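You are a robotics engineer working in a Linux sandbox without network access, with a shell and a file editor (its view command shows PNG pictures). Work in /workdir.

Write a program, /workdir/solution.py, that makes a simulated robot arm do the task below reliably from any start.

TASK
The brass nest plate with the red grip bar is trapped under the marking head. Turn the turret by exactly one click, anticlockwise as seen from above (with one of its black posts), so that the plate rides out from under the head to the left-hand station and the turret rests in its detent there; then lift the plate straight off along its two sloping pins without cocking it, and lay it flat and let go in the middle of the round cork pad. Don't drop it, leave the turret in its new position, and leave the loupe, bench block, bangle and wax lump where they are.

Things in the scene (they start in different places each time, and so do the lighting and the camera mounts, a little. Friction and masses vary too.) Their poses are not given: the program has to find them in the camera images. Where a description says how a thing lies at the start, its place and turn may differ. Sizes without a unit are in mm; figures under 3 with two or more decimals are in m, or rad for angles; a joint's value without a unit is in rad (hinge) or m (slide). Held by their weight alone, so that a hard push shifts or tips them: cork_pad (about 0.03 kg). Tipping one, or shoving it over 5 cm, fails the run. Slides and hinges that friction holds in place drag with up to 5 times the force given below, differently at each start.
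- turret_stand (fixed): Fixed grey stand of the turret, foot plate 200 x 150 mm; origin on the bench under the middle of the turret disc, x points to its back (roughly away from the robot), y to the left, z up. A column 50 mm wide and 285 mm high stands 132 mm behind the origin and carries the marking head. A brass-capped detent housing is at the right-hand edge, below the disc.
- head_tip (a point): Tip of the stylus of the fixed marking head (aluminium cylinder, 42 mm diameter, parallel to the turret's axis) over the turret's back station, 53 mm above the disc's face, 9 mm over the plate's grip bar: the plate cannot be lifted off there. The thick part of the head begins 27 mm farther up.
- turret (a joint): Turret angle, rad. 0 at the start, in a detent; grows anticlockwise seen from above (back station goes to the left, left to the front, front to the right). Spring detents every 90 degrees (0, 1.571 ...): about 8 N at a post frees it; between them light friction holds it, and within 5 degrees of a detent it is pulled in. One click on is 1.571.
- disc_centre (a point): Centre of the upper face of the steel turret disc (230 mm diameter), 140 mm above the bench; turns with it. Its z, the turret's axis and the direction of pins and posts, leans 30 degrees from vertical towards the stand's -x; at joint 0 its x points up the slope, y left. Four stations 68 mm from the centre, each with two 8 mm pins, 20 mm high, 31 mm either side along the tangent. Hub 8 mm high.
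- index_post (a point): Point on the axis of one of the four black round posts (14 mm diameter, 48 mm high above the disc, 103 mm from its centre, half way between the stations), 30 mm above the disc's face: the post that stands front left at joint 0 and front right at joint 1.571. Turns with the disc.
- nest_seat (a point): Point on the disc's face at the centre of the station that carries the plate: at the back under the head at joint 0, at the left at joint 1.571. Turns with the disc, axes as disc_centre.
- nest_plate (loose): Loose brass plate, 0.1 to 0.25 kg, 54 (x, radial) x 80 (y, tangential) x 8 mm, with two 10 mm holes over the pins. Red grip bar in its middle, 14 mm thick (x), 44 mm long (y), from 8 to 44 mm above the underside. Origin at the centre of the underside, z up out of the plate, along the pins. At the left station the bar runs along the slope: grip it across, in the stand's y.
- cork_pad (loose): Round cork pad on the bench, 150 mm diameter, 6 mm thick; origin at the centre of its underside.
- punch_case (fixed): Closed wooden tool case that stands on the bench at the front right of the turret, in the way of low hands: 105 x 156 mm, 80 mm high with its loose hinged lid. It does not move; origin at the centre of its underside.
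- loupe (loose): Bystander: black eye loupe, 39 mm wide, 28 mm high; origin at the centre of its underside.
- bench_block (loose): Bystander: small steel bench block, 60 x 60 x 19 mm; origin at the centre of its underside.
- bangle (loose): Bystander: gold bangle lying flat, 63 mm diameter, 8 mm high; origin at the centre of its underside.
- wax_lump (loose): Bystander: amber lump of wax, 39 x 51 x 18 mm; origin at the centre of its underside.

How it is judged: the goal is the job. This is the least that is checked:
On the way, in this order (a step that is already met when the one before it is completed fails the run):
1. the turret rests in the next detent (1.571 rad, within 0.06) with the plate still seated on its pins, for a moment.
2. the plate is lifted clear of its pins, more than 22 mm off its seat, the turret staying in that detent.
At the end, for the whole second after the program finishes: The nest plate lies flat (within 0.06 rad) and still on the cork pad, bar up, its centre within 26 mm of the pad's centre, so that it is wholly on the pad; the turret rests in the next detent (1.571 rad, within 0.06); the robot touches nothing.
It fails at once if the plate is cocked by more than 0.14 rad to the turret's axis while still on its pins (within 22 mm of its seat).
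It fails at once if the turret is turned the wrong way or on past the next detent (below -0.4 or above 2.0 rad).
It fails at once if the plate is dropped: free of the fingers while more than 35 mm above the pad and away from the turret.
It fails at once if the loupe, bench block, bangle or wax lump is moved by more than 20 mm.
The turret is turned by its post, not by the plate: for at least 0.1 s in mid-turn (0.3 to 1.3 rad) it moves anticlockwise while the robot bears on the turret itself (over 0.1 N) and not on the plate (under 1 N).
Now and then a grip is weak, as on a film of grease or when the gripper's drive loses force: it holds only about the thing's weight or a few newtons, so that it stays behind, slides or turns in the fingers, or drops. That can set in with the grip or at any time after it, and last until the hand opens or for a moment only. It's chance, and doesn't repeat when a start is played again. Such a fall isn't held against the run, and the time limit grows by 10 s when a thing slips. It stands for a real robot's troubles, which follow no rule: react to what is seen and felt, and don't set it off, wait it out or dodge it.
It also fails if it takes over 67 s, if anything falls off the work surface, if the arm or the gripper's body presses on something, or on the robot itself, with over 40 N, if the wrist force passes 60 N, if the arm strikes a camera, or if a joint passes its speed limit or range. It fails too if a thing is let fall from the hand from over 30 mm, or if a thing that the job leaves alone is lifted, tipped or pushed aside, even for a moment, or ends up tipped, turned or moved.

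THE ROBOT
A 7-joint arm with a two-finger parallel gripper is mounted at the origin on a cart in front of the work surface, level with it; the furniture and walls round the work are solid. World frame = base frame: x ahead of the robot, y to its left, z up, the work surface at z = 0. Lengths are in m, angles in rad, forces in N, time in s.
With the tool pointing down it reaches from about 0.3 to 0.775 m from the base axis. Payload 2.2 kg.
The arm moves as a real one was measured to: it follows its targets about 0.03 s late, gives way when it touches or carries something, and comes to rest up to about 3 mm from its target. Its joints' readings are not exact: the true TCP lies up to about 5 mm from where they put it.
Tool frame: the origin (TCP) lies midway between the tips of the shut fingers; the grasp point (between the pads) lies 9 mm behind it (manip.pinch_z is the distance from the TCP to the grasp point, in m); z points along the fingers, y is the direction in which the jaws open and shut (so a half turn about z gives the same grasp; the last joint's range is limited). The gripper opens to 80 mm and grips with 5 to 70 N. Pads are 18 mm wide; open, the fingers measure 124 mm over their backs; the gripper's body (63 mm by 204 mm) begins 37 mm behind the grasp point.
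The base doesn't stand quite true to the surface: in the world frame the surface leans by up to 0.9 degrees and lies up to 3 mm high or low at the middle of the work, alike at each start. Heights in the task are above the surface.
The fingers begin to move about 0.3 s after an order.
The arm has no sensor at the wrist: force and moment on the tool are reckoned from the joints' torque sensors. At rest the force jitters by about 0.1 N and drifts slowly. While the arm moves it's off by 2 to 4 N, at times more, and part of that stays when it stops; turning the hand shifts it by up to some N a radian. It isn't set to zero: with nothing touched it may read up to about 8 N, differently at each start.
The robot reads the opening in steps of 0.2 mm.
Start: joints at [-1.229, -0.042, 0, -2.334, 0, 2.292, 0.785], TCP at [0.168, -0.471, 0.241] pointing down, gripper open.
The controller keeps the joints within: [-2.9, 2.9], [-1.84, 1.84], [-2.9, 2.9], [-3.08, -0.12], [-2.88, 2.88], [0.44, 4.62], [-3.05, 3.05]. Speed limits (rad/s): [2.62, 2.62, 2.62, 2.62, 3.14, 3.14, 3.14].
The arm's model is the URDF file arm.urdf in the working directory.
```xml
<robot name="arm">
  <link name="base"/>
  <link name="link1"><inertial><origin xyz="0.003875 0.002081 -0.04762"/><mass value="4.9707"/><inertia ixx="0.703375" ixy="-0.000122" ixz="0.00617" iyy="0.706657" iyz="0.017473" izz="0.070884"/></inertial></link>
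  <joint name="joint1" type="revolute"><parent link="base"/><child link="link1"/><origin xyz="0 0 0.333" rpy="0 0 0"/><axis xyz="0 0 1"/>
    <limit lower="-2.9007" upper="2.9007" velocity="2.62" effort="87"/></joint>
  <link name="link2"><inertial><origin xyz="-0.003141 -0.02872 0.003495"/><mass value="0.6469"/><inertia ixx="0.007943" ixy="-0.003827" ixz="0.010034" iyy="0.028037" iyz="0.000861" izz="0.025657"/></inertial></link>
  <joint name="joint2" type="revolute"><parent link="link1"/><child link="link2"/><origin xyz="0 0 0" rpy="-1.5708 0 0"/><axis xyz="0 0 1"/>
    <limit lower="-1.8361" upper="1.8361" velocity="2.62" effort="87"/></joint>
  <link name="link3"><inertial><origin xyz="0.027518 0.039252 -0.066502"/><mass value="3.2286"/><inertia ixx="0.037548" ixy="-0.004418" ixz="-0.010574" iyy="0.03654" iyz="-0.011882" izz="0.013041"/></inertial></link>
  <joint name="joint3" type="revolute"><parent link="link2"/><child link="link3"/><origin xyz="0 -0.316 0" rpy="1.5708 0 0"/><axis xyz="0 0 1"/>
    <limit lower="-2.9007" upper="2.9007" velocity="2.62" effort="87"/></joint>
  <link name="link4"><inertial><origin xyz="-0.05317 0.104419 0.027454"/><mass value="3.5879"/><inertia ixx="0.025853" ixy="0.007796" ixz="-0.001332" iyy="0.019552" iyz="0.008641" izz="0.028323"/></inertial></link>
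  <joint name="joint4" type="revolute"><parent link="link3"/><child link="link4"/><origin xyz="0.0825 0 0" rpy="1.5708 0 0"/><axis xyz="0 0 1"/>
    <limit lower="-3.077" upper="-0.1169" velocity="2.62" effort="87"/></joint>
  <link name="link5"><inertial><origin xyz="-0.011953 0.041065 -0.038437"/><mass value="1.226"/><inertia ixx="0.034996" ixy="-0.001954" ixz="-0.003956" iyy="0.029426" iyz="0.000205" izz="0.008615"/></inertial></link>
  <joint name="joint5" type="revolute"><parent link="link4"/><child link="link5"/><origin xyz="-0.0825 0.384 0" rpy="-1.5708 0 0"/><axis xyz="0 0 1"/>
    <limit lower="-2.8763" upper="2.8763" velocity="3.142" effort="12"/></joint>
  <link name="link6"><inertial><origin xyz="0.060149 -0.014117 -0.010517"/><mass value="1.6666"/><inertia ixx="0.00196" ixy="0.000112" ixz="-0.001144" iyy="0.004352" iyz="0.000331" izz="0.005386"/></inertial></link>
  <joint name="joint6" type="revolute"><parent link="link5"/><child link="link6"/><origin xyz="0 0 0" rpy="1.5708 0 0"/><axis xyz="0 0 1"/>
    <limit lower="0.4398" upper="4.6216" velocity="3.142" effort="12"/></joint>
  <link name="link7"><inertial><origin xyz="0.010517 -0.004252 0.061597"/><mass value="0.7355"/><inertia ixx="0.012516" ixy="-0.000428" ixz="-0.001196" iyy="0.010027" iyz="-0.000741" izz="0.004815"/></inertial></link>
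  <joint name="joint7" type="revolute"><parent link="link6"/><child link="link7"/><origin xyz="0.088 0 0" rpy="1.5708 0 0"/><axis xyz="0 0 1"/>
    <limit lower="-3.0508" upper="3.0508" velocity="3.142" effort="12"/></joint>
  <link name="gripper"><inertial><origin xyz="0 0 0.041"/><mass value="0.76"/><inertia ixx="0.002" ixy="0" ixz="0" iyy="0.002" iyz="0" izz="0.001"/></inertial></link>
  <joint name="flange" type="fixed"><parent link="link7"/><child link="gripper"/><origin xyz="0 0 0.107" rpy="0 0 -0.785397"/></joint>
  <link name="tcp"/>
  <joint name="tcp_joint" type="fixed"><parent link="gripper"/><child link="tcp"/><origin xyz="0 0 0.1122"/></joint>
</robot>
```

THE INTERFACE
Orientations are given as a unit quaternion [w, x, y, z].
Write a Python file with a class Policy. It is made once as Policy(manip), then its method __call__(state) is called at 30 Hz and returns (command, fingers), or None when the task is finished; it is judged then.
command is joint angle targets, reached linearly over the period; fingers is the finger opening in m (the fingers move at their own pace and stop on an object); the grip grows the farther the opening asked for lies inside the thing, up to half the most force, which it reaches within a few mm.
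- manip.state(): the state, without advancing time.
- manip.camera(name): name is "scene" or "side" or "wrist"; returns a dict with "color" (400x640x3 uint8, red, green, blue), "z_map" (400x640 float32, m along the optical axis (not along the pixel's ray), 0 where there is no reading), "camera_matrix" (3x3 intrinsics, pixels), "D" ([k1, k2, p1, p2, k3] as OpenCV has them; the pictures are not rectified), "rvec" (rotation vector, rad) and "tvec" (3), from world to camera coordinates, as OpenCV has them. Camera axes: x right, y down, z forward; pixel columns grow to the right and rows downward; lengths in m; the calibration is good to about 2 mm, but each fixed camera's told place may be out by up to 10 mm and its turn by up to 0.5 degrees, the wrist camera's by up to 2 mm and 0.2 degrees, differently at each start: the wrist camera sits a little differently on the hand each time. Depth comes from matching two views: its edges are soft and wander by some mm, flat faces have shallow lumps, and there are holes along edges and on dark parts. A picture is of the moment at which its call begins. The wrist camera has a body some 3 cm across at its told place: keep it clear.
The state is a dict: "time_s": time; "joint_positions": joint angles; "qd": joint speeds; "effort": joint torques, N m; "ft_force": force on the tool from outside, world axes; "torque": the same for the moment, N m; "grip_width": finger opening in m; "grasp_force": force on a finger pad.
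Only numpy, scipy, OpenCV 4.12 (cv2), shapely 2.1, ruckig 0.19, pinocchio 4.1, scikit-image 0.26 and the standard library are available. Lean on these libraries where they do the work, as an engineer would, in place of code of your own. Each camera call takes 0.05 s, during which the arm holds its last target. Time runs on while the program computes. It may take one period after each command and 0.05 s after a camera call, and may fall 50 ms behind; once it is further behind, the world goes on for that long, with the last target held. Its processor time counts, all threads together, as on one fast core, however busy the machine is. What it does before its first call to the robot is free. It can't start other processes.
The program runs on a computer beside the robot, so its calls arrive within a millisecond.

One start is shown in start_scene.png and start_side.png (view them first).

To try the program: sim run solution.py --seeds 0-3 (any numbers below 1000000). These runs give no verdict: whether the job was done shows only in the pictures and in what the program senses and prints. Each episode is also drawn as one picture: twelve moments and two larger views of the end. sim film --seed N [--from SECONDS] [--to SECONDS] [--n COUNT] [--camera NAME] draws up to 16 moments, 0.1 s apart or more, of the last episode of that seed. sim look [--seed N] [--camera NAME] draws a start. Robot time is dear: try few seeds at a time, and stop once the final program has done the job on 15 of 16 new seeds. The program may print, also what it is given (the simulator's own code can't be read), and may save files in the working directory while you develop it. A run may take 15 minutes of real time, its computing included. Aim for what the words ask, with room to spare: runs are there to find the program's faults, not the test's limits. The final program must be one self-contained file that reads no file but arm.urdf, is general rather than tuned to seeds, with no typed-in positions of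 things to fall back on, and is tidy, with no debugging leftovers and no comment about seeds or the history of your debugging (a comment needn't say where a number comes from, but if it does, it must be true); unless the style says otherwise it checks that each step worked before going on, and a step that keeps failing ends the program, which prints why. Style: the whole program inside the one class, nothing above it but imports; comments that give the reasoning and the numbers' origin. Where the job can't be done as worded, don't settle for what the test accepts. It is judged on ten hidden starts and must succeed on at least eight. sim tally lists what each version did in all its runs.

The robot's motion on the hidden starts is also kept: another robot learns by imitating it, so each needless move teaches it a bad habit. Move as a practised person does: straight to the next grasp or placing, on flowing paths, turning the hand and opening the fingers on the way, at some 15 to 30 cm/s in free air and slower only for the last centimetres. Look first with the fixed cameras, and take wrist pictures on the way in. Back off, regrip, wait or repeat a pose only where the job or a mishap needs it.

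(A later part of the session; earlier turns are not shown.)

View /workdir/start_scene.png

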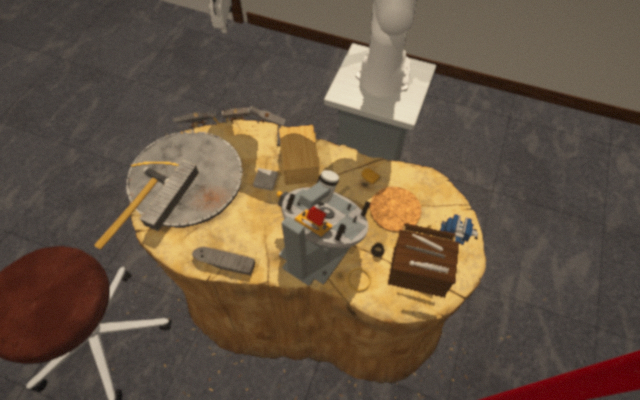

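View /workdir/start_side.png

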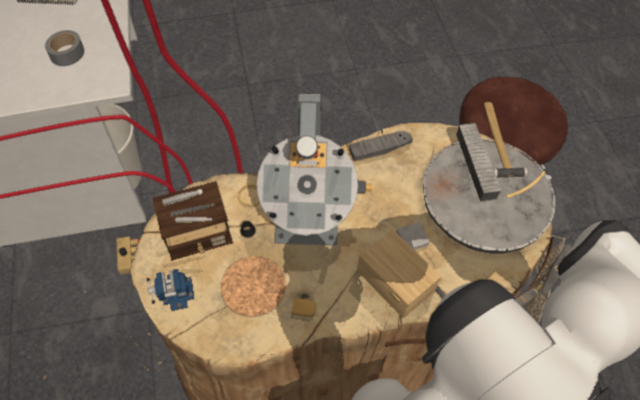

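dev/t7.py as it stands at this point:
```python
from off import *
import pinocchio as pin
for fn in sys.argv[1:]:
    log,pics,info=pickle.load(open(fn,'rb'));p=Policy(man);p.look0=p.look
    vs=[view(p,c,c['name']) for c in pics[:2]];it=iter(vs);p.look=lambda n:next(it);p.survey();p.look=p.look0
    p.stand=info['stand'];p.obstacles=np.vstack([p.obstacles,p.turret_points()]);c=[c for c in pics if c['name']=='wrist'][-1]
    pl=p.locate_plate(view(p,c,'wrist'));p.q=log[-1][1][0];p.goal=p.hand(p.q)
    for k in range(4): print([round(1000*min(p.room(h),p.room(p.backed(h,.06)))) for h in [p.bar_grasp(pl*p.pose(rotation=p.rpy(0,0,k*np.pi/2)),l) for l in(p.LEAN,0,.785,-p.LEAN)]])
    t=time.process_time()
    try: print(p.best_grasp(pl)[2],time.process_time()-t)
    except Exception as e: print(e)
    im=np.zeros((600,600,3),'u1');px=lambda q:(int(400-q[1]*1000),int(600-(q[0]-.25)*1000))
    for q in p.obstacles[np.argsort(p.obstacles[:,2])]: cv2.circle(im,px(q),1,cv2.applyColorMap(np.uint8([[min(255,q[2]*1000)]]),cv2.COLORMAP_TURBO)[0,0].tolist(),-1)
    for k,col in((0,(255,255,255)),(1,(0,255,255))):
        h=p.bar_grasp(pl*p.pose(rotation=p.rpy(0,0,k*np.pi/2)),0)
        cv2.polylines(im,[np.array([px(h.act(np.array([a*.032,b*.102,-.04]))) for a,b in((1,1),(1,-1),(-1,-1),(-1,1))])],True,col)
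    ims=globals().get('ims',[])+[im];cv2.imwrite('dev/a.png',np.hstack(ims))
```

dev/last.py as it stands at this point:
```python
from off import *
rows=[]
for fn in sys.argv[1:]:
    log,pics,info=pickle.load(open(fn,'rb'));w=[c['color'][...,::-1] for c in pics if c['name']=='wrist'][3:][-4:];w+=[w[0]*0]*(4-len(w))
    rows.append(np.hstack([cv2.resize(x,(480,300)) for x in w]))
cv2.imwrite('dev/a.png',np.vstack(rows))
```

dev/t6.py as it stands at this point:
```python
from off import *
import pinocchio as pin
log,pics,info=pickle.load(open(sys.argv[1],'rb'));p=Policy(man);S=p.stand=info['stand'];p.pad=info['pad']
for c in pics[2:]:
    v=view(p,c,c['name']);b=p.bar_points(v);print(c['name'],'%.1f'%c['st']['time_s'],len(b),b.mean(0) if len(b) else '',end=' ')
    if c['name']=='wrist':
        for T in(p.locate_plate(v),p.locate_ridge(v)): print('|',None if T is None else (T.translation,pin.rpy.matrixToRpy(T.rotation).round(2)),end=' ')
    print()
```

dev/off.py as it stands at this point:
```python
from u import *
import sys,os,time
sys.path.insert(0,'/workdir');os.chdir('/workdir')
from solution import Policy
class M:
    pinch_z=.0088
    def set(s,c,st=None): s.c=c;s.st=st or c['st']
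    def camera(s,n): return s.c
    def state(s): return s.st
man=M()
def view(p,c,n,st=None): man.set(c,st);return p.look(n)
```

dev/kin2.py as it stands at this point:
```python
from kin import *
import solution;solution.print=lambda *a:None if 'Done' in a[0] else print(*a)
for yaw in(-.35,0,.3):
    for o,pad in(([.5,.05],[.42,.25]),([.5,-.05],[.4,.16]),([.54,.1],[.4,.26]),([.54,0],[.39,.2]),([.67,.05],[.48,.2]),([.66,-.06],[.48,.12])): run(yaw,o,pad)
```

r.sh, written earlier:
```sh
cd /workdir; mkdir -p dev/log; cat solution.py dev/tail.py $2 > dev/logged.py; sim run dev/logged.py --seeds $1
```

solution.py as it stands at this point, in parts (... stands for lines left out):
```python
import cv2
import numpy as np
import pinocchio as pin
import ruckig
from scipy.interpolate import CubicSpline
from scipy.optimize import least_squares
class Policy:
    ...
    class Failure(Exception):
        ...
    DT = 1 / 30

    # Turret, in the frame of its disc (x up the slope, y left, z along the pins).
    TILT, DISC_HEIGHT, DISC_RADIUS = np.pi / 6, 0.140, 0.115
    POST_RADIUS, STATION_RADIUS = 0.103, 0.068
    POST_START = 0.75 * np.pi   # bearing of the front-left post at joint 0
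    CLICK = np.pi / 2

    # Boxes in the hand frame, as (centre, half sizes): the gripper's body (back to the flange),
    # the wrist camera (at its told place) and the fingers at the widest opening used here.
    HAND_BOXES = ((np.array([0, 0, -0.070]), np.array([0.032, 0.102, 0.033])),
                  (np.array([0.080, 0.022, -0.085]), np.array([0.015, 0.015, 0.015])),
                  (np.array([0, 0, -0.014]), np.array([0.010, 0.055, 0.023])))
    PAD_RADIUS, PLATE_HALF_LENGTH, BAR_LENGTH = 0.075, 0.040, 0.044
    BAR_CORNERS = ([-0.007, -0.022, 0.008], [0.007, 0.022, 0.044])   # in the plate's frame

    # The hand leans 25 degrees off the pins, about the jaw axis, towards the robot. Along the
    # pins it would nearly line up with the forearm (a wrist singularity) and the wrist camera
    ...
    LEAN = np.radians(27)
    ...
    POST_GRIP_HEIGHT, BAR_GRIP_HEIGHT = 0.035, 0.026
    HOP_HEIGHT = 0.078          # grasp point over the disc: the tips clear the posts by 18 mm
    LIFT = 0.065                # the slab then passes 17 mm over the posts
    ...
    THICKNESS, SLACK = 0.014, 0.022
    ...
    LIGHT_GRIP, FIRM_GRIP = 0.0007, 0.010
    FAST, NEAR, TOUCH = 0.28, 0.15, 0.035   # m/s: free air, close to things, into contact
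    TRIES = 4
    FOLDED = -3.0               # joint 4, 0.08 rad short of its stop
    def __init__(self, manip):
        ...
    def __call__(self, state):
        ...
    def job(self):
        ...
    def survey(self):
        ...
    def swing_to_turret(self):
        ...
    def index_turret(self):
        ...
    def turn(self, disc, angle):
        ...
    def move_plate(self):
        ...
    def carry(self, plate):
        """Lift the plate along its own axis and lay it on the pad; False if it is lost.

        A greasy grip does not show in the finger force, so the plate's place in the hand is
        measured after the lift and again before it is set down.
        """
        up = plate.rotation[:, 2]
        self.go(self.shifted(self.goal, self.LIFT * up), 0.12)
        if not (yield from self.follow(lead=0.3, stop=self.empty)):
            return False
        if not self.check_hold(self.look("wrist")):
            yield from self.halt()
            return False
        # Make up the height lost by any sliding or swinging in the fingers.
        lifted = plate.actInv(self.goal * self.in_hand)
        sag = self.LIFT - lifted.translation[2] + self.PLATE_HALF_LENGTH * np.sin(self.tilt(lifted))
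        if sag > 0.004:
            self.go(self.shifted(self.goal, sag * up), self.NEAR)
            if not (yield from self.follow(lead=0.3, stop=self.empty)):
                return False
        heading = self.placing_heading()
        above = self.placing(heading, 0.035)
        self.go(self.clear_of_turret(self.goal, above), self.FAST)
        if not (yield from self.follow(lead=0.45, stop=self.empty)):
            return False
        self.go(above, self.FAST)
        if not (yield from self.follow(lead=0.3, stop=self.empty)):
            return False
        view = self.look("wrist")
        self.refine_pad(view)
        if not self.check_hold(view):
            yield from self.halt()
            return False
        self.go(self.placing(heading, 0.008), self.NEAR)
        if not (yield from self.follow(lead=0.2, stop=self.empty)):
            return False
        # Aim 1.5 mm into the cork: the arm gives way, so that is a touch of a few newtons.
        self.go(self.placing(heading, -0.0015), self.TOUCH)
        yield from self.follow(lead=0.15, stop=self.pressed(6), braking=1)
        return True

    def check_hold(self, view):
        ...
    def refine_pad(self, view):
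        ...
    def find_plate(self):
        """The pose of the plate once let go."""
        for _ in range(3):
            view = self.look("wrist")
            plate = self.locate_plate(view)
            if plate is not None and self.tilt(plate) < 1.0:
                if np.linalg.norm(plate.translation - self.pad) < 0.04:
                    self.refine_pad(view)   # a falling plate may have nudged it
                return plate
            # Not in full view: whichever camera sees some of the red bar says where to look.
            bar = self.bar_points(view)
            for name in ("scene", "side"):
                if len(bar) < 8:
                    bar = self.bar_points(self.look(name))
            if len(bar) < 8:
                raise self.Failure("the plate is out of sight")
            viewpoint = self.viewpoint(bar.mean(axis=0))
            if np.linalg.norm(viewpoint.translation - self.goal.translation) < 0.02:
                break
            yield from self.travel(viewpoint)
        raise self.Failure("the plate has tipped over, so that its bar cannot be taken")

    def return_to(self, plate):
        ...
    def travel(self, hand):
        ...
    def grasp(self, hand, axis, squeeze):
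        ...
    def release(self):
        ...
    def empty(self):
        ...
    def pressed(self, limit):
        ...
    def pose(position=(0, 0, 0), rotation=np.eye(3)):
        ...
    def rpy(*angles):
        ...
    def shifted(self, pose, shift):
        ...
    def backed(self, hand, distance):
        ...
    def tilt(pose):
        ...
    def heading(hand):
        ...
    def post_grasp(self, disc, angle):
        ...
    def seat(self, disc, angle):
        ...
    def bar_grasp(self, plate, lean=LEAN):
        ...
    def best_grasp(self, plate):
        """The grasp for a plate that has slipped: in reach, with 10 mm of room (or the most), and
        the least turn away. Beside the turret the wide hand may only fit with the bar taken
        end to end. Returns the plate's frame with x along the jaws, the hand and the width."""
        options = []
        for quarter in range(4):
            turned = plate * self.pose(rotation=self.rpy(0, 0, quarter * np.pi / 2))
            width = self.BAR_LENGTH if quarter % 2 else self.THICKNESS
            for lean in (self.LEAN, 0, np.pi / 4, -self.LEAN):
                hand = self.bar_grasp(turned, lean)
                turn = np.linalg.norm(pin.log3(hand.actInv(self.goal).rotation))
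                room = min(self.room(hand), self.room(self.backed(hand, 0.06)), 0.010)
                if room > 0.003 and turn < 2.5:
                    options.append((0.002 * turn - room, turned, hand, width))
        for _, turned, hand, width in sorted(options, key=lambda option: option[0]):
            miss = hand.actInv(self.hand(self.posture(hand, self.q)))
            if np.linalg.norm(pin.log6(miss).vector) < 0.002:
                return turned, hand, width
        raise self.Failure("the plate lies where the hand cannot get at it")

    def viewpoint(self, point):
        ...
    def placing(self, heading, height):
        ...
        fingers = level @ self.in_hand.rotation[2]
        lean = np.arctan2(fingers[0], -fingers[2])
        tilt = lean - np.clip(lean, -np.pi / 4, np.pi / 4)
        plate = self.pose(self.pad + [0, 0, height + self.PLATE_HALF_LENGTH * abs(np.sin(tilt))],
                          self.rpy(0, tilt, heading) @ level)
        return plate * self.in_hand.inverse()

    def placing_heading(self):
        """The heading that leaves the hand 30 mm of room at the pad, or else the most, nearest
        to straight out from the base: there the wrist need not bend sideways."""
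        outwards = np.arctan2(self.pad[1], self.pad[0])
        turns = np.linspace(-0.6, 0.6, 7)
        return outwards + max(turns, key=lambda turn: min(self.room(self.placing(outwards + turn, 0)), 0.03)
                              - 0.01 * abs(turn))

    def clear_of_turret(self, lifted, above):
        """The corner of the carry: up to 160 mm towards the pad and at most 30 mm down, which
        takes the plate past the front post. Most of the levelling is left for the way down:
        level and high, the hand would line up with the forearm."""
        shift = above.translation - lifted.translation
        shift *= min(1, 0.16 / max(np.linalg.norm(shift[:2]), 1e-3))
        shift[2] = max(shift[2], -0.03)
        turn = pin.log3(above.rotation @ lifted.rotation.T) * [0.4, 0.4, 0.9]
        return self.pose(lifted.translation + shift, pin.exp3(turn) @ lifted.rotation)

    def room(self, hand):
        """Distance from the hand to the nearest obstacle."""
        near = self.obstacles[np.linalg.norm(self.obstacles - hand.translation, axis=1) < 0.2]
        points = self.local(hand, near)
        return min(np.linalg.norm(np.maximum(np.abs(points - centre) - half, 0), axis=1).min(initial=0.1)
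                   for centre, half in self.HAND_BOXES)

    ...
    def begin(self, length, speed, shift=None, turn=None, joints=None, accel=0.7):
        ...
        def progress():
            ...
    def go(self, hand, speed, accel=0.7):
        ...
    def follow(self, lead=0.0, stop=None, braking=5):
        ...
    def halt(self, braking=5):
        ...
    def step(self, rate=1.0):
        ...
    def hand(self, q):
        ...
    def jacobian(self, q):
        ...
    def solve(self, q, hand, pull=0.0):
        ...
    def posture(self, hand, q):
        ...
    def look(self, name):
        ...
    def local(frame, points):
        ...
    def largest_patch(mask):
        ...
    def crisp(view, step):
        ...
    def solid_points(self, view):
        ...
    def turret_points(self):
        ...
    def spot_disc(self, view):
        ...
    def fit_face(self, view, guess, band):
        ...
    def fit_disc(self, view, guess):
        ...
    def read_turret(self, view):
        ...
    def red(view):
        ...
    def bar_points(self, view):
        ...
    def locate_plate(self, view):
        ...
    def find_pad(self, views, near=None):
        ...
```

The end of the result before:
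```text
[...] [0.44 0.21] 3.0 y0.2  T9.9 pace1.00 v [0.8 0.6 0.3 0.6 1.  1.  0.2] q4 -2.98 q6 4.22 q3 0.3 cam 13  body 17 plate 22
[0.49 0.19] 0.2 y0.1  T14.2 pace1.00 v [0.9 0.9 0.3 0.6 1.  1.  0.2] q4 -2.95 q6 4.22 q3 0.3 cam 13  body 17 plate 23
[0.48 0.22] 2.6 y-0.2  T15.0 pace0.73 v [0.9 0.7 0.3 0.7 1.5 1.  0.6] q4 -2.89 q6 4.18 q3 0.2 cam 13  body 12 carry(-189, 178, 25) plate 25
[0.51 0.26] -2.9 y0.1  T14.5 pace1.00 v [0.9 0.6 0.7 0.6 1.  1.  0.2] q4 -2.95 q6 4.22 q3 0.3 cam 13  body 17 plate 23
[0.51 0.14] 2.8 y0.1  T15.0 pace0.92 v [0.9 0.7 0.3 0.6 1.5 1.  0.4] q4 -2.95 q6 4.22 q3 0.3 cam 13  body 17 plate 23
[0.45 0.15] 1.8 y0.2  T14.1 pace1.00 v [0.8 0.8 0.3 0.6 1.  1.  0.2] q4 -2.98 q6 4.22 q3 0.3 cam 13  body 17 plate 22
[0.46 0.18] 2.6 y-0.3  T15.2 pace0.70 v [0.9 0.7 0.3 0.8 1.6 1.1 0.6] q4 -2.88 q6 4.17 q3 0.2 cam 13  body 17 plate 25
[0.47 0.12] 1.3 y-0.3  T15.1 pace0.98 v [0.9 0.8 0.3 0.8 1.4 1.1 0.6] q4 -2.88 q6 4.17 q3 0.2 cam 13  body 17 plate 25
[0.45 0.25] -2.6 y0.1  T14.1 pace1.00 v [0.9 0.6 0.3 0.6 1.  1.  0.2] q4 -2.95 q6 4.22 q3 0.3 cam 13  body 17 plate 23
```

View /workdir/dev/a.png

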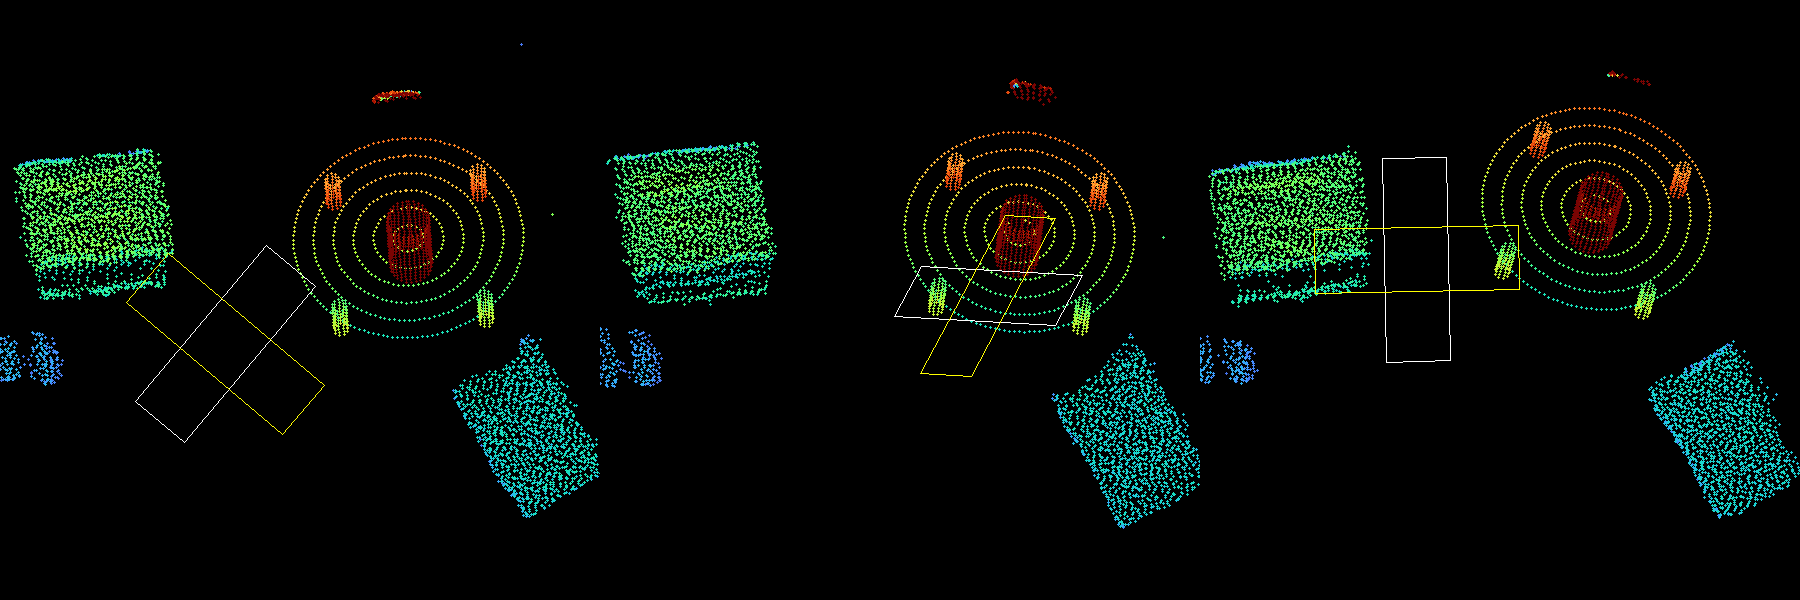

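```bash
cd /workdir; python - <<'E'
s=open('solution.py').read()
def one(a,b):
    global s
    assert s.count(a)==1,a
    s=s.replace(a,b)
one('''        for quarter in range(4):
            turned = plate * self.pose(rotation=self.rpy(0, 0, quarter * np.pi / 2))''','''        for quarter, skew in itertools.product(range(4), (0, -0.35, 0.35)):
            turned = plate * self.pose(rotation=self.rpy(0, 0, quarter * np.pi / 2 + skew))''')
one("(0.002 * turn - room,","(0.002 * turn + 0.015 * abs(skew) - room,")
one('''taken
        end to end. Returns''','''taken
        end to end, or a little askew, so that the jaws square it up as they shut.
        Returns''')
s="import itertools\n\n"+s
open('solution.py','w').write(s)
E
OMP_NUM_THREADS=1 python dev/t7.py dev/log/1799215066900595650.pkl dev/log/1799215066604327728.pkl dev/log/1799215065552456225.pkl | grep -v '^\['
rm -rf dev/lock; mkdir dev/lock; (cat dev/inj.py; echo "MODES=[('plate',.85,1.15,.016)]") > dev/inj1.py; sh dev/r.sh 26,30,31 dev/inj1.py | grep -v drawn;rm -rf dev/lock; mkdir dev/lock; (cat dev/inj.py; echo "MODES=[('plate',.1,.4,.0146),('plate',.95,1.25,.016),('plate',.5,.57,.0145)]") > dev/inj1.py; sh dev/r.sh 32-34 dev/inj1.py
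```

```text
0.044 0.035260823
the plate lies where the hand cannot get at it
0.014 0.036652801000002455
seed 26: ran (16.62 s, 0.06 s of it while the program computed)
  peaks (forces smoothed over 0.04 s; joint_speed as a share of its limit): {'wrist_N': 13.42, 'joint_speed': 0.35}
  printed:
    MODE ('plate', 0.85, 1.15, 0.016)
    The plate slipped out of the grip.
    Done: the turret is one click on and the plate lies on the pad.
    dev/log/1799215289494965263.pkl
seed 30: ran (17.53 s, 0.07 s of it while the program computed)
  peaks (forces smoothed over 0.04 s; joint_speed as a share of its limit): {'wrist_N': 11.13, 'joint_speed': 0.53}
  printed:
    MODE ('plate', 0.85, 1.15, 0.016)
    The plate slipped out of the grip.
    Done: the turret is one click on and the plate lies on the pad.
    dev/log/1799215293562103899.pkl
seed 31: ran (17.45 s, 0.05 s of it while the program computed)
  peaks (forces smoothed over 0.04 s; joint_speed as a share of its limit): {'wrist_N': 10.79, 'joint_speed': 0.51}
  printed:
    MODE ('plate', 0.85, 1.15, 0.016)
    The plate slipped out of the grip.
    Done: the turret is one click on and the plate lies on the pad.
    dev/log/1799215294760329379.pkl
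3 run
seed 32: stopped at 19.55 s: the arm or the gripper's body pressed on something with over 40 N (gripper body/arm wrist3 on turret_c5) (19.55 s, 0.1 s of it while the program computed)
  peaks (forces smoothed over 0.04 s; joint_speed as a share of its limit): {'wrist_N': 33.27, 'joint_speed': 0.61}
  printed:
    MODE ('plate', 0.1, 0.4, 0.0146)
    The plate slipped out of the grip.
    The fingers met something on the way in.
seed 33: ran (12.4 s, 0.1 s of it while the program computed)
  peaks (forces smoothed over 0.04 s; joint_speed as a share of its limit): {'wrist_N': 11.11, 'joint_speed': 0.38}
  printed:
    MODE ('plate', 0.95, 1.25, 0.016)
    The plate slipped out of the grip.
    Done: the turret is one click on and the plate lies on the pad.
    dev/log/1799215321842046911.pkl
seed 34: ran (11.06 s, 0.09 s of it while the program computed)
  peaks (forces smoothed over 0.04 s; joint_speed as a share of its limit): {'wrist_N': 9.19, 'joint_speed': 0.34}
  printed:
    MODE ('plate', 0.5, 0.57, 0.0145)
    The plate slipped out of the grip.
    Stopped: the plate is out of sight
    dev/log/1799215319489507394.pkl
seed 32 drawn, picture: /workdir/pics/film_47_32.png
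seed 33 drawn, picture: /workdir/pics/film_47_33.png
seed 34 drawn, picture: /workdir/pics/film_47_34.png
3 run
```

```bash
cd /workdir; sim film --seed 32 --from 8.5 --to 19.5 --n 16 --camera wrist; python dev/last.py dev/log/1799215289494965263.pkl dev/log/1799215293562103899.pkl dev/log/1799215294760329379.pkl dev/log/1799215321842046911.pkl dev/log/1799215319489507394.pkl; python dev/t6.py dev/log/1799215319489507394.pkl; ls -t pics | head -1
```

View /workdir/dev/a.png

View /workdir/pics/film_47_32.png

View /workdir/pics/film_47_34.png

```text
picture: /workdir/pics/part_1_32.png
wrist 2.6 738 [ 0.6574 -0.0367  0.2009] part_1_32.png
Traceback (most recent call last):
  File "/workdir/dev/t6.py", line 7, in <module>
    for T in(p.locate_plate(v),p.locate_ridge(v)): print('|',None if T is None else (T.translation,pin.rpy.matrixToRpy(T.rotation).round(2)),end=' ')
                               ^^^^^^^^^^^^^^
AttributeError: 'Policy' object has no attribute 'locate_ridge'. Did you mean: 'locate_plate'?
```

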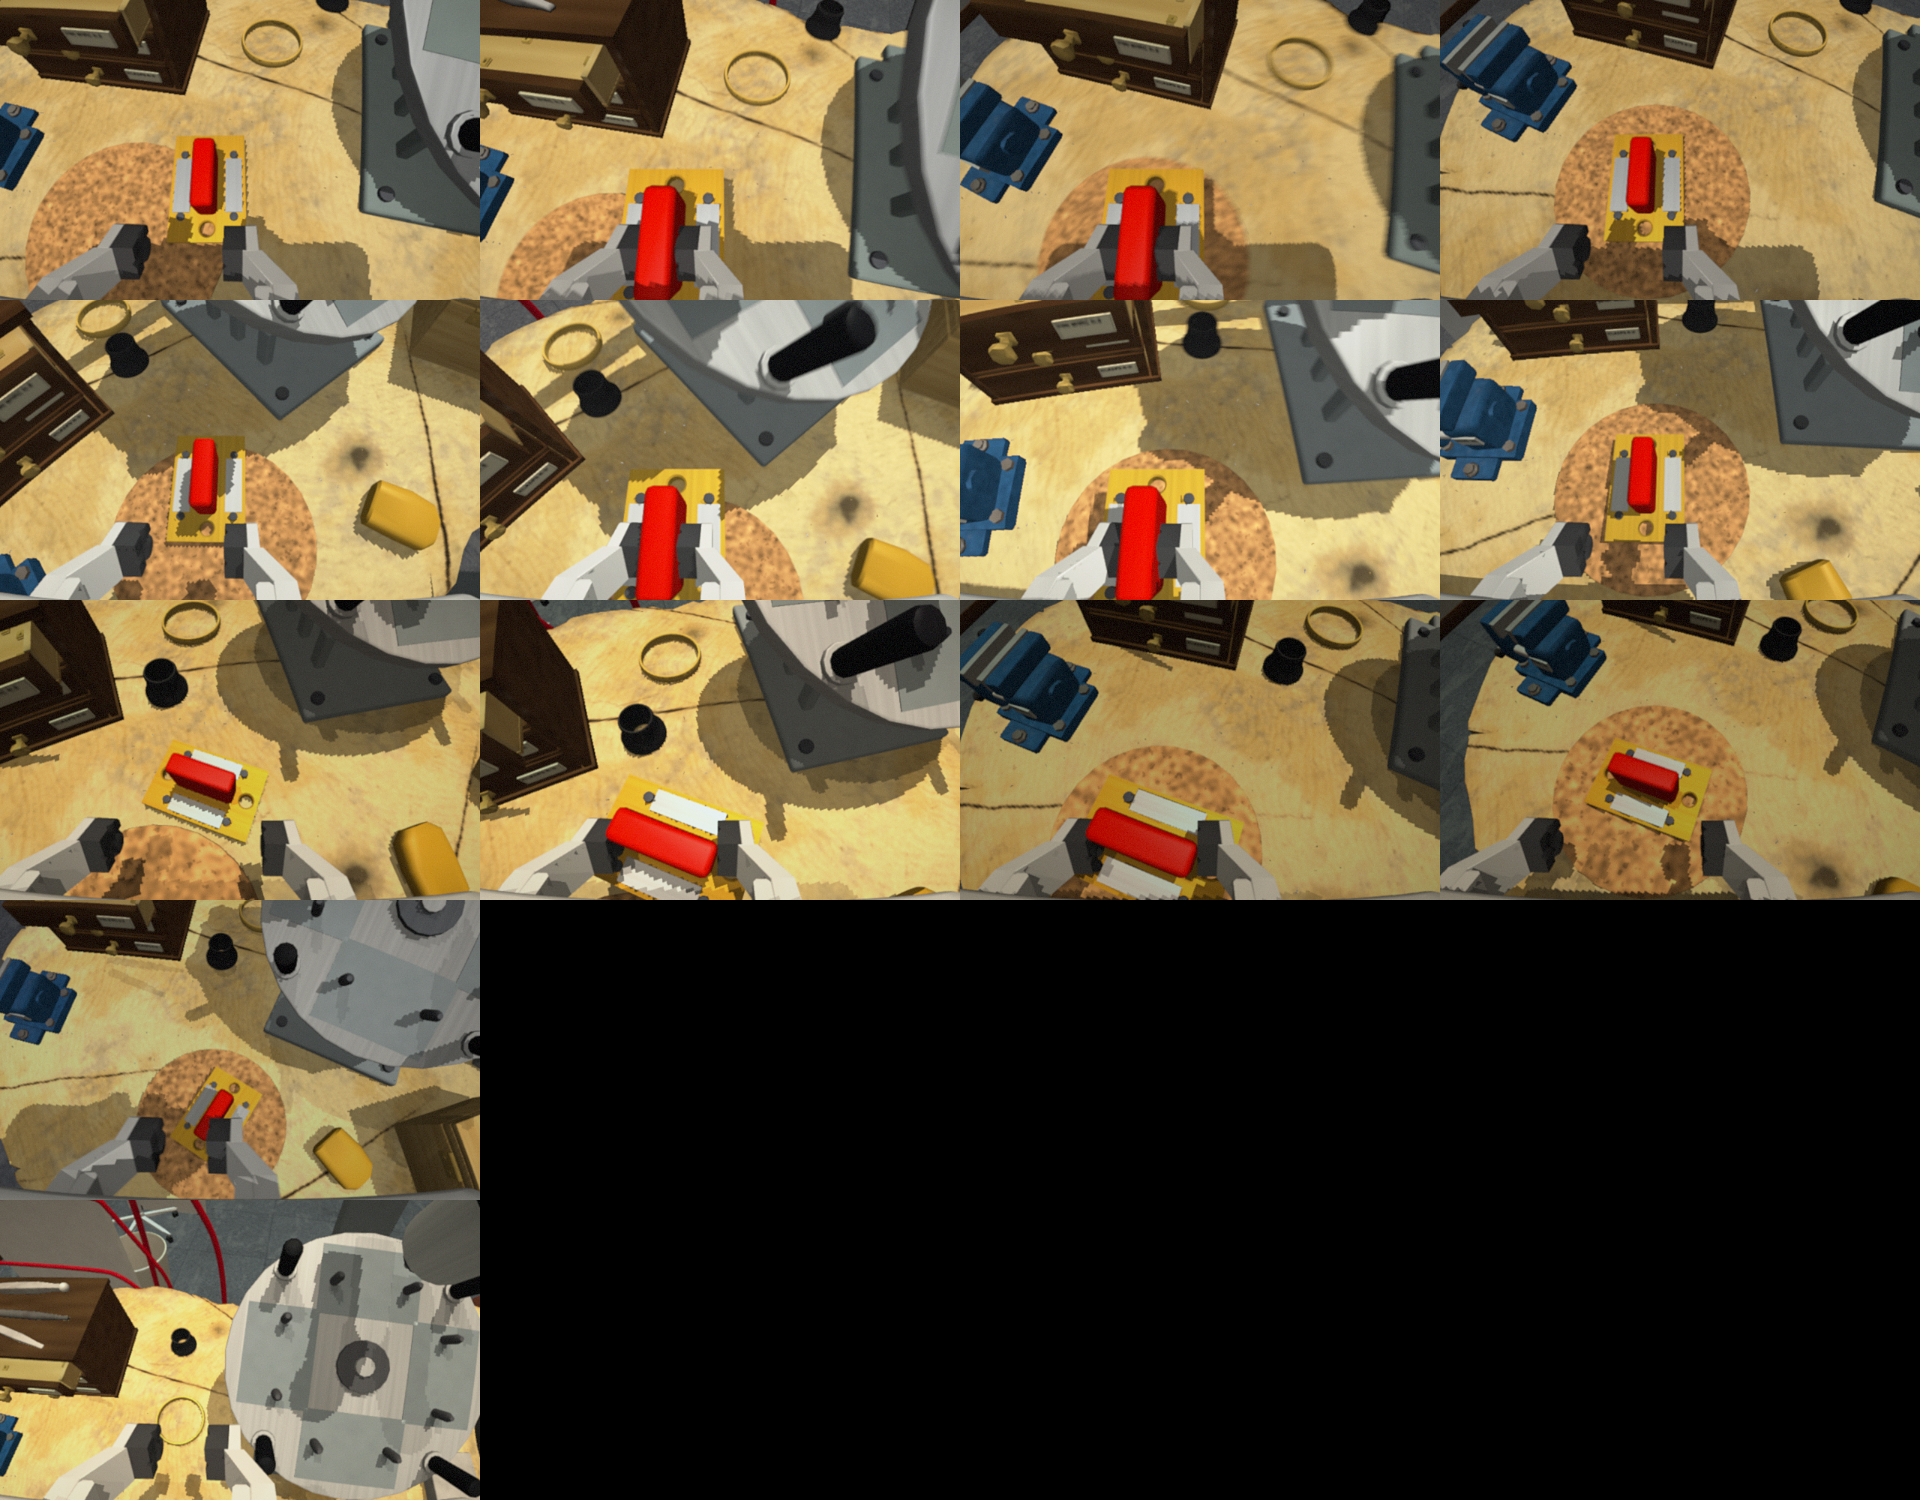

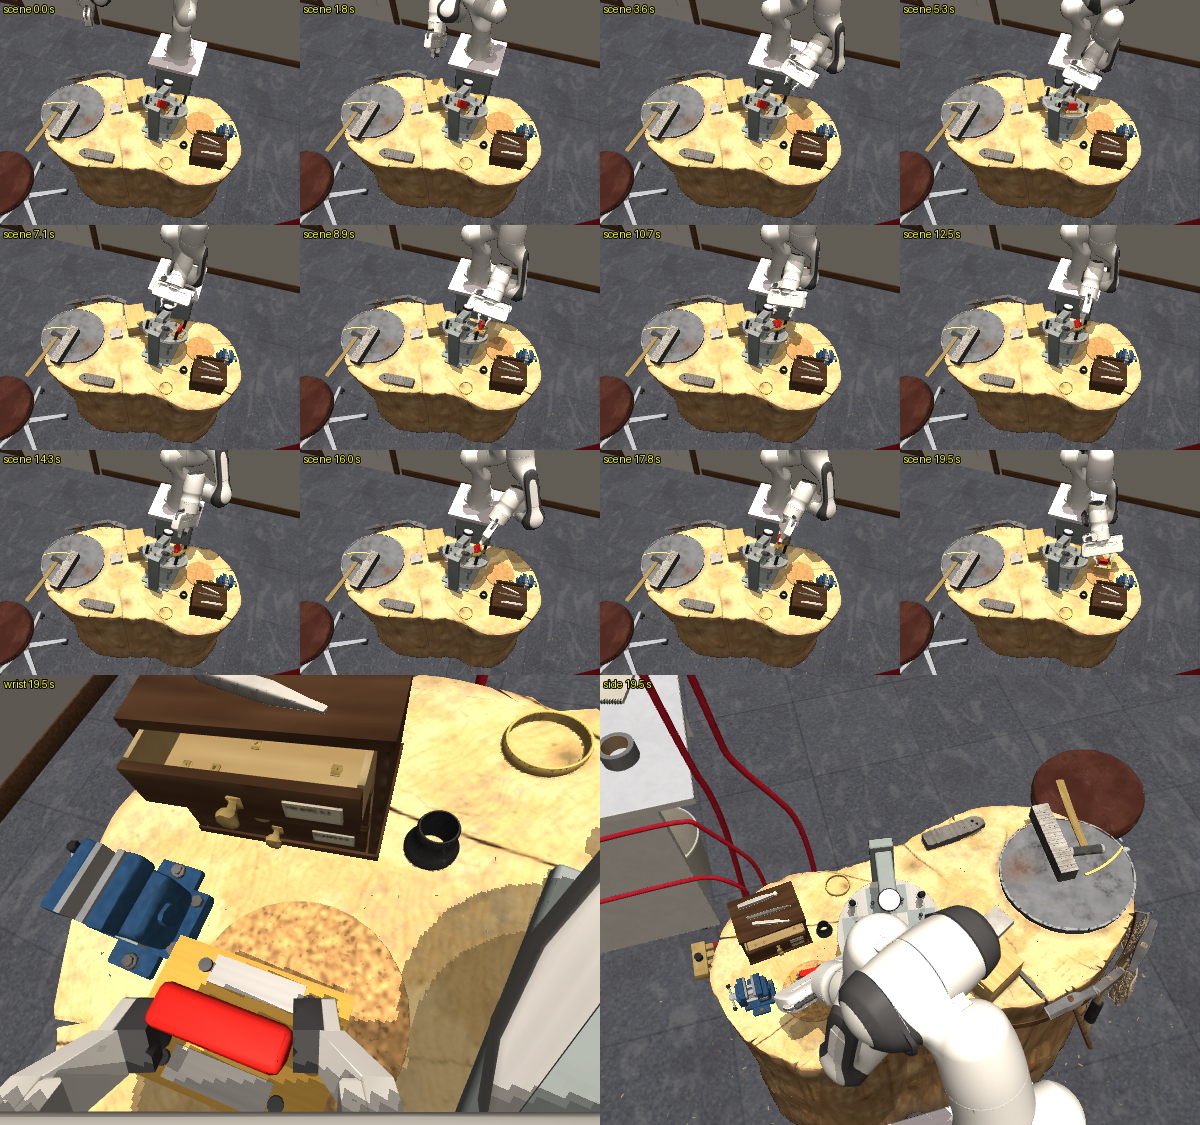

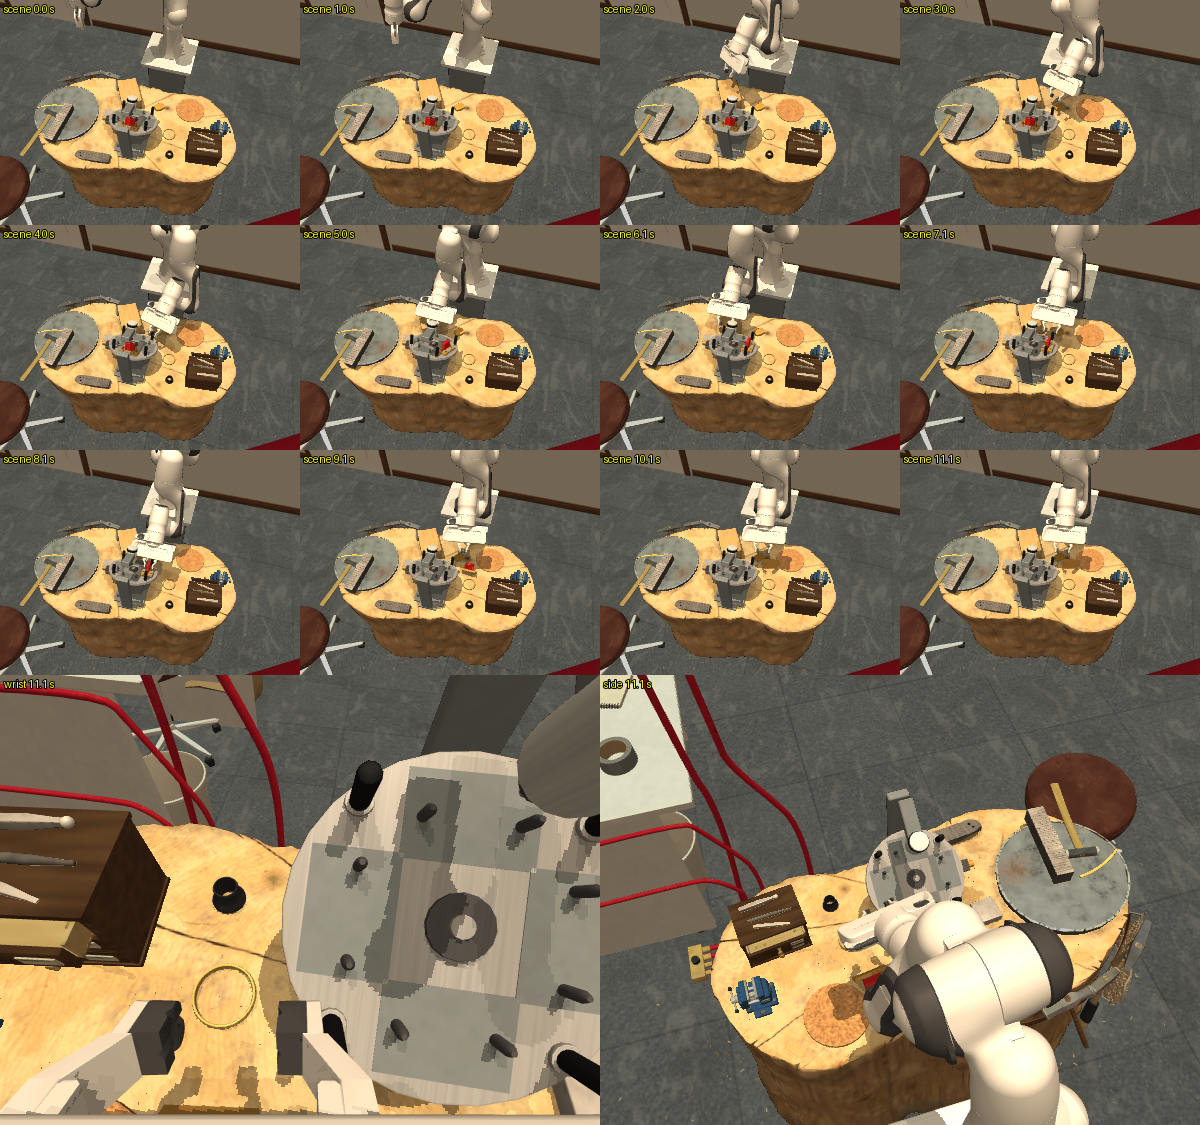

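```bash
cd /workdir; python - <<'E'
s=open('solution.py').read()
def one(a,b):
    global s
    assert s.count(a)==1,a
    s=s.replace(a,b)
def rep(a,b,new):
    global s
    i=s.index(a);j=s.index(b,i);s=s[:i]+new+s[j:]
one('''            if len(bar) < 8:
                raise self.Failure("the plate is out of sight")
            viewpoint = self.viewpoint(bar.mean(axis=0))
''','''            # If none does, the arm hides it, and the pad is at the end of the way it was going.
            viewpoint = self.viewpoint(bar.mean(axis=0) if len(bar) >= 8 else self.pad)
''')
one('"the plate has tipped over, so that its bar cannot be taken"','"the plate is out of sight, or has tipped over so that its bar cannot be taken"')
one('''end to end, or a little askew, so that the jaws square it up as they shut.
        Returns''','''end to end, or a little askew. Returns''')
one('''(back to the flange),
    # the wrist camera (at its told place) and the fingers at the widest opening used here.''','''(back to the flange),
    # the wrist behind it (its width estimated from the pictures), the wrist camera (at its told
    # place) and the fingers at the widest opening used here.''')
one('''                  (np.array([0.080, 0.022''','''                  (np.array([0, 0, -0.155]), np.array([0.045, 0.045, 0.055])),
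                  (np.array([0.080, 0.022''')
one("hand.translation, axis=1) < 0.2]","hand.translation, axis=1) < 0.24]")
rep('    def placing_heading','    def clear_of_turret','''    def placing_heading(self):
        """The heading nearest to straight out from the base, where the wrist need not bend
        sideways, that leaves the hand 20 mm of room all the way down; or else the roomiest."""
        outwards = np.arctan2(self.pad[1], self.pad[0])
        rooms = {}
        for heading in outwards + np.array([0, -0.2, 0.2, -0.4, 0.4, -0.6, 0.6, -0.9, 0.9]):
            down = self.placing(heading, 0)
            corner = self.clear_of_turret(self.goal, down)
            rooms[heading] = min(self.room(pin.SE3.Interpolate(corner, down, share))
                                 for share in (0, 0.35, 0.7, 1))
            if rooms[heading] > 0.02:
                break
        return max(rooms, key=rooms.get)

''')
one('''        up = plate.rotation[:, 2]
''','''        up, knocked = plate.rotation[:, 2], self.pressed(22)

        def gone():
            if knocked():
                raise self.Failure("the hand or the plate met something on the way to the pad")
            return self.empty()

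''')
s=s.replace("stop=self.empty","stop=gone")
open('solution.py','w').write(s)
E
cat > dev/t8.py <<'E'
from off import *
for fn in sorted(glob.glob('dev/log/*')):
    log,pics,info=pickle.load(open(fn,'rb'));F=[st['ft_force'] for st,r,n in log if 'carry' in n][:70]
    if len(F)>60: print('%.1f'%np.linalg.norm(np.array(F)-F[0],axis=1).max(),end=' ')
print()
for fn in sorted(glob.glob('dev/log/*'))[2:18]:
    log,pics,info=pickle.load(open(fn,'rb'));p=Policy(man);p.look0=p.look
    vs=[view(p,c,c['name']) for c in pics[:2]];it=iter(vs);p.look=lambda n:next(it);p.survey();p.look=p.look0
    p.stand=info['stand'];p.obstacles=np.vstack([p.obstacles,p.turret_points()]);p.in_hand=info['in_hand']
    p.goal=p.shifted(p.bar_grasp(info['left_seat']),.065*p.stand.rotation[:,2]);t=time.process_time();h=p.placing_heading();t=time.process_time()-t
    print('%.1f'%(h-np.arctan2(p.pad[1],p.pad[0])),'room %.0f'%(1000*p.room(p.placing(h,0))),'t %.3f'%t,'seat room %.0f'%(1000*p.room(p.bar_grasp(info['left_seat']))))
E
OMP_NUM_THREADS=1 python dev/t8.py; (python dev/kin.py; python dev/kin2.py) | sed 's/carry(0, 68, ..)//;s/v \[.*q3//' | grep -v '^[ []'
```

```text
10.1 6.9 5.8 5.7 5.0 5.5 6.4 6.3 5.5 6.9 6.4 5.6 5.7 7.1 4.4 7.2 7.3 8.0 4.6 5.3 7.1 5.5 5.5 6.0 6.2 5.7 5.3 
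0.0 room 32 t 0.002 seat room 14
0.0 room 80 t 0.002 seat room 13
0.0 room 40 t 0.002 seat room 13
0.0 room 51 t 0.002 seat room 13
0.0 room 42 t 0.002 seat room 12
-0.2 room 30 t 0.004 seat room 13
0.0 room 42 t 0.002 seat room 13
0.0 room 76 t 0.002 seat room 13
0.0 room 46 t 0.002 seat room 13
0.0 room 55 t 0.002 seat room 13
-0.6 room 16 t 0.017 seat room 13
0.0 room 55 t 0.002 seat room 13
0.0 room 58 t 0.002 seat room 13
-0.4 room 34 t 0.007 seat room 13
0.0 room 65 t 0.002 seat room 13
-0.2 room 23 t 0.004 seat room 14
y-0.4 [0.59, 0.05] [0.39, 0.24] T11.8 pace0.84  0.4 cam 47 body 17 sb 40 fing 161 plate 25
y-0.4 [0.59, 0.05] [0.48, 0.23] T11.5 pace1.00  0.4 cam 47 body 17 sb 40 fing 161 plate 25
y-0.4 [0.59, 0.05] [0.38, 0.12] T11.7 pace0.70  0.4 cam 47 body 17 sb 40 fing 161 plate 25
y-0.4 [0.64, -0.03] [0.39, 0.24] T11.9 pace0.76  0.3 cam 47 body 17 sb 52 fing 162 plate 25
y-0.4 [0.64, -0.03] [0.45, 0.11] T11.5 pace0.88  0.3 cam 47 body 17 sb 52 fing 162 plate 25
y-0.4 [0.64, -0.03] [0.48, 0.23] T11.6 pace0.95  0.3 cam 47 body 17 sb 52 fing 162 plate 25
y-0.4 [0.64, -0.03] [0.38, 0.12] T11.6 pace0.74  0.3 cam 47 body 17 sb 52 fing 162 plate 25
y-0.1 [0.59, 0.05] [0.39, 0.24] T11.5 pace1.00  0.2 cam 47 body 17 sb 62 fing 163 plate 25
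y-0.1 [0.59, 0.05] [0.48, 0.23] T11.3 pace0.89  0.2 cam 47 body 17 sb 62 fing 163 plate 23
y-0.1 [0.59, 0.05] [0.38, 0.12] T11.4 pace1.00  0.2 cam 47 body 17 sb 62 fing 163 plate 25
y-0.1 [0.64, -0.03] [0.39, 0.24] T11.5 pace1.00  0.3 cam 47 body 17 sb 73 fing 165 plate 25
y-0.1 [0.64, -0.03] [0.45, 0.11] T11.3 pace1.00  0.3 cam 47 body 17 sb 73 fing 165 plate 25
y-0.1 [0.64, -0.03] [0.48, 0.23] T11.3 pace1.00  0.3 cam 47 body 17 sb 73 fing 165 plate 24
y-0.1 [0.64, -0.03] [0.38, 0.12] T11.3 pace1.00  0.3 cam 47 body 17 sb 73 fing 165 plate 25
y0.3 [0.59, 0.05] [0.39, 0.24] T11.3 pace0.84  0.3 cam 47 body 17 sb 87 fing 171 plate 22
y0.3 [0.59, 0.05] [0.48, 0.23] T11.4 pace0.61  0.3 cam 47 body 12 carry(-86, 204, -45) sb 87 fing 171 plate 23
y0.3 [0.59, 0.05] [0.38, 0.12] T11.2 pace0.84  0.3 cam 47 body 17 sb 87 fing 171 plate 25
y0.3 [0.64, -0.03] [0.39, 0.24] T11.3 pace1.00  0.2 cam 47 body 17 sb 116 fing 168 plate 22
y0.3 [0.64, -0.03] [0.45, 0.11] T11.0 pace1.00  0.2 cam 47 body 17 sb 116 fing 168 plate 24
y0.3 [0.64, -0.03] [0.48, 0.23] T11.1 pace1.00  0.2 cam 47 body 17 sb 116 fing 168 plate 24
y0.3 [0.64, -0.03] [0.38, 0.12] T11.1 pace1.00  0.2 cam 47 body 17 sb 116 fing 168 plate 24
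y-0.1 [0.62, 0] [0.39, 0.24] T12.9 pace0.10  1.0 cam 47 body 17 sb 68 fing 164 plate 24
y-0.1 [0.62, 0] [0.45, 0.11] T12.1 pace0.38  0.4 cam 35 body 17 sb 68 fing 164 plate 24
y-0.1 [0.62, 0] [0.39, 0.24] T11.6 pace1.00  0.3 cam 47 body 17 sb 68 fing 164 plate 26
y-0.1 [0.62, 0] [0.45, 0.11] T11.4 pace1.00  0.3 cam 47 body 17 sb 68 fing 164 plate 26
y-0.3 [0.5, 0.05] [0.42, 0.25] T11.5 pace0.65  0.3 cam 47 body 17 sb 25 fing 155 plate 24
y-0.3 [0.5, -0.05] [0.4, 0.16] T11.1 pace0.98  0.3 cam 47 body 17 sb 23 fing 159 plate 24
y-0.3 [0.54, 0.1] [0.4, 0.26] T11.6 pace0.99  0.4 cam 47 body 17 sb 35 fing 159 plate 25
y-0.3 [0.54, 0] [0.39, 0.2] T11.4 pace1.00  0.2 cam 47 body 17 sb 32 fing 161 plate 25
y-0.3 [0.67, 0.05] [0.48, 0.2] T11.8 pace0.91  0.5 cam 47 body 17 sb 60 fing 163 plate 25
y-0.3 [0.66, -0.06] [0.48, 0.12] T11.4 pace1.00  0.2 cam 47 body 17 sb 61 fing 163 plate 25
y0.0 [0.5, 0.05] [0.42, 0.25] T11.6 pace0.55  0.5 cam 47 body 17 sb 43 fing 155 plate 21
y0.0 [0.5, -0.05] [0.4, 0.16] T11.0 pace0.60  0.6 cam 47 body 17 sb 40 fing 131 plate 21
y0.0 [0.54, 0.1] [0.4, 0.26] T11.4 pace0.77  0.3 cam 47 body 17 sb 61 fing 160 plate 24
y0.0 [0.54, 0] [0.39, 0.2] T11.2 pace0.82  0.5 cam 47 body 17 sb 53 fing 163 plate 24
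y0.0 [0.67, 0.05] [0.48, 0.2] T11.5 pace1.00  0.2 cam 47 body 17 sb 84 fing 164 plate 25
y0.0 [0.66, -0.06] [0.48, 0.12] T11.2 pace1.00  0.3 cam 47 body 17 sb 89 fing 166 plate 25
y0.3 [0.5, 0.05] [0.42, 0.25] T13.7 pace0.23  0.5 cam 47 body 17 sb 70 fing 153 plate 26
Stopped: the path leaves the arm's reach
y0.3 [0.5, -0.05] [0.4, 0.16] T0.1 pace1.00  0.0 
y0.3 [0.54, 0.1] [0.4, 0.26] T11.9 pace0.52  0.4 cam 47 body 17 sb 65 fing 167 plate 21
y0.3 [0.54, 0] [0.39, 0.2] T11.3 pace0.41  0.4 cam 47 body 17 sb 65 fing 143 plate 23
y0.3 [0.67, 0.05] [0.48, 0.2] T11.4 pace1.00  0.2 cam 47 body 17 sb 115 fing 167 plate 23
y0.3 [0.66, -0.06] [0.48, 0.12] T11.0 pace1.00  0.1 cam 47 body 17 sb 123 fing 167 plate 22
```

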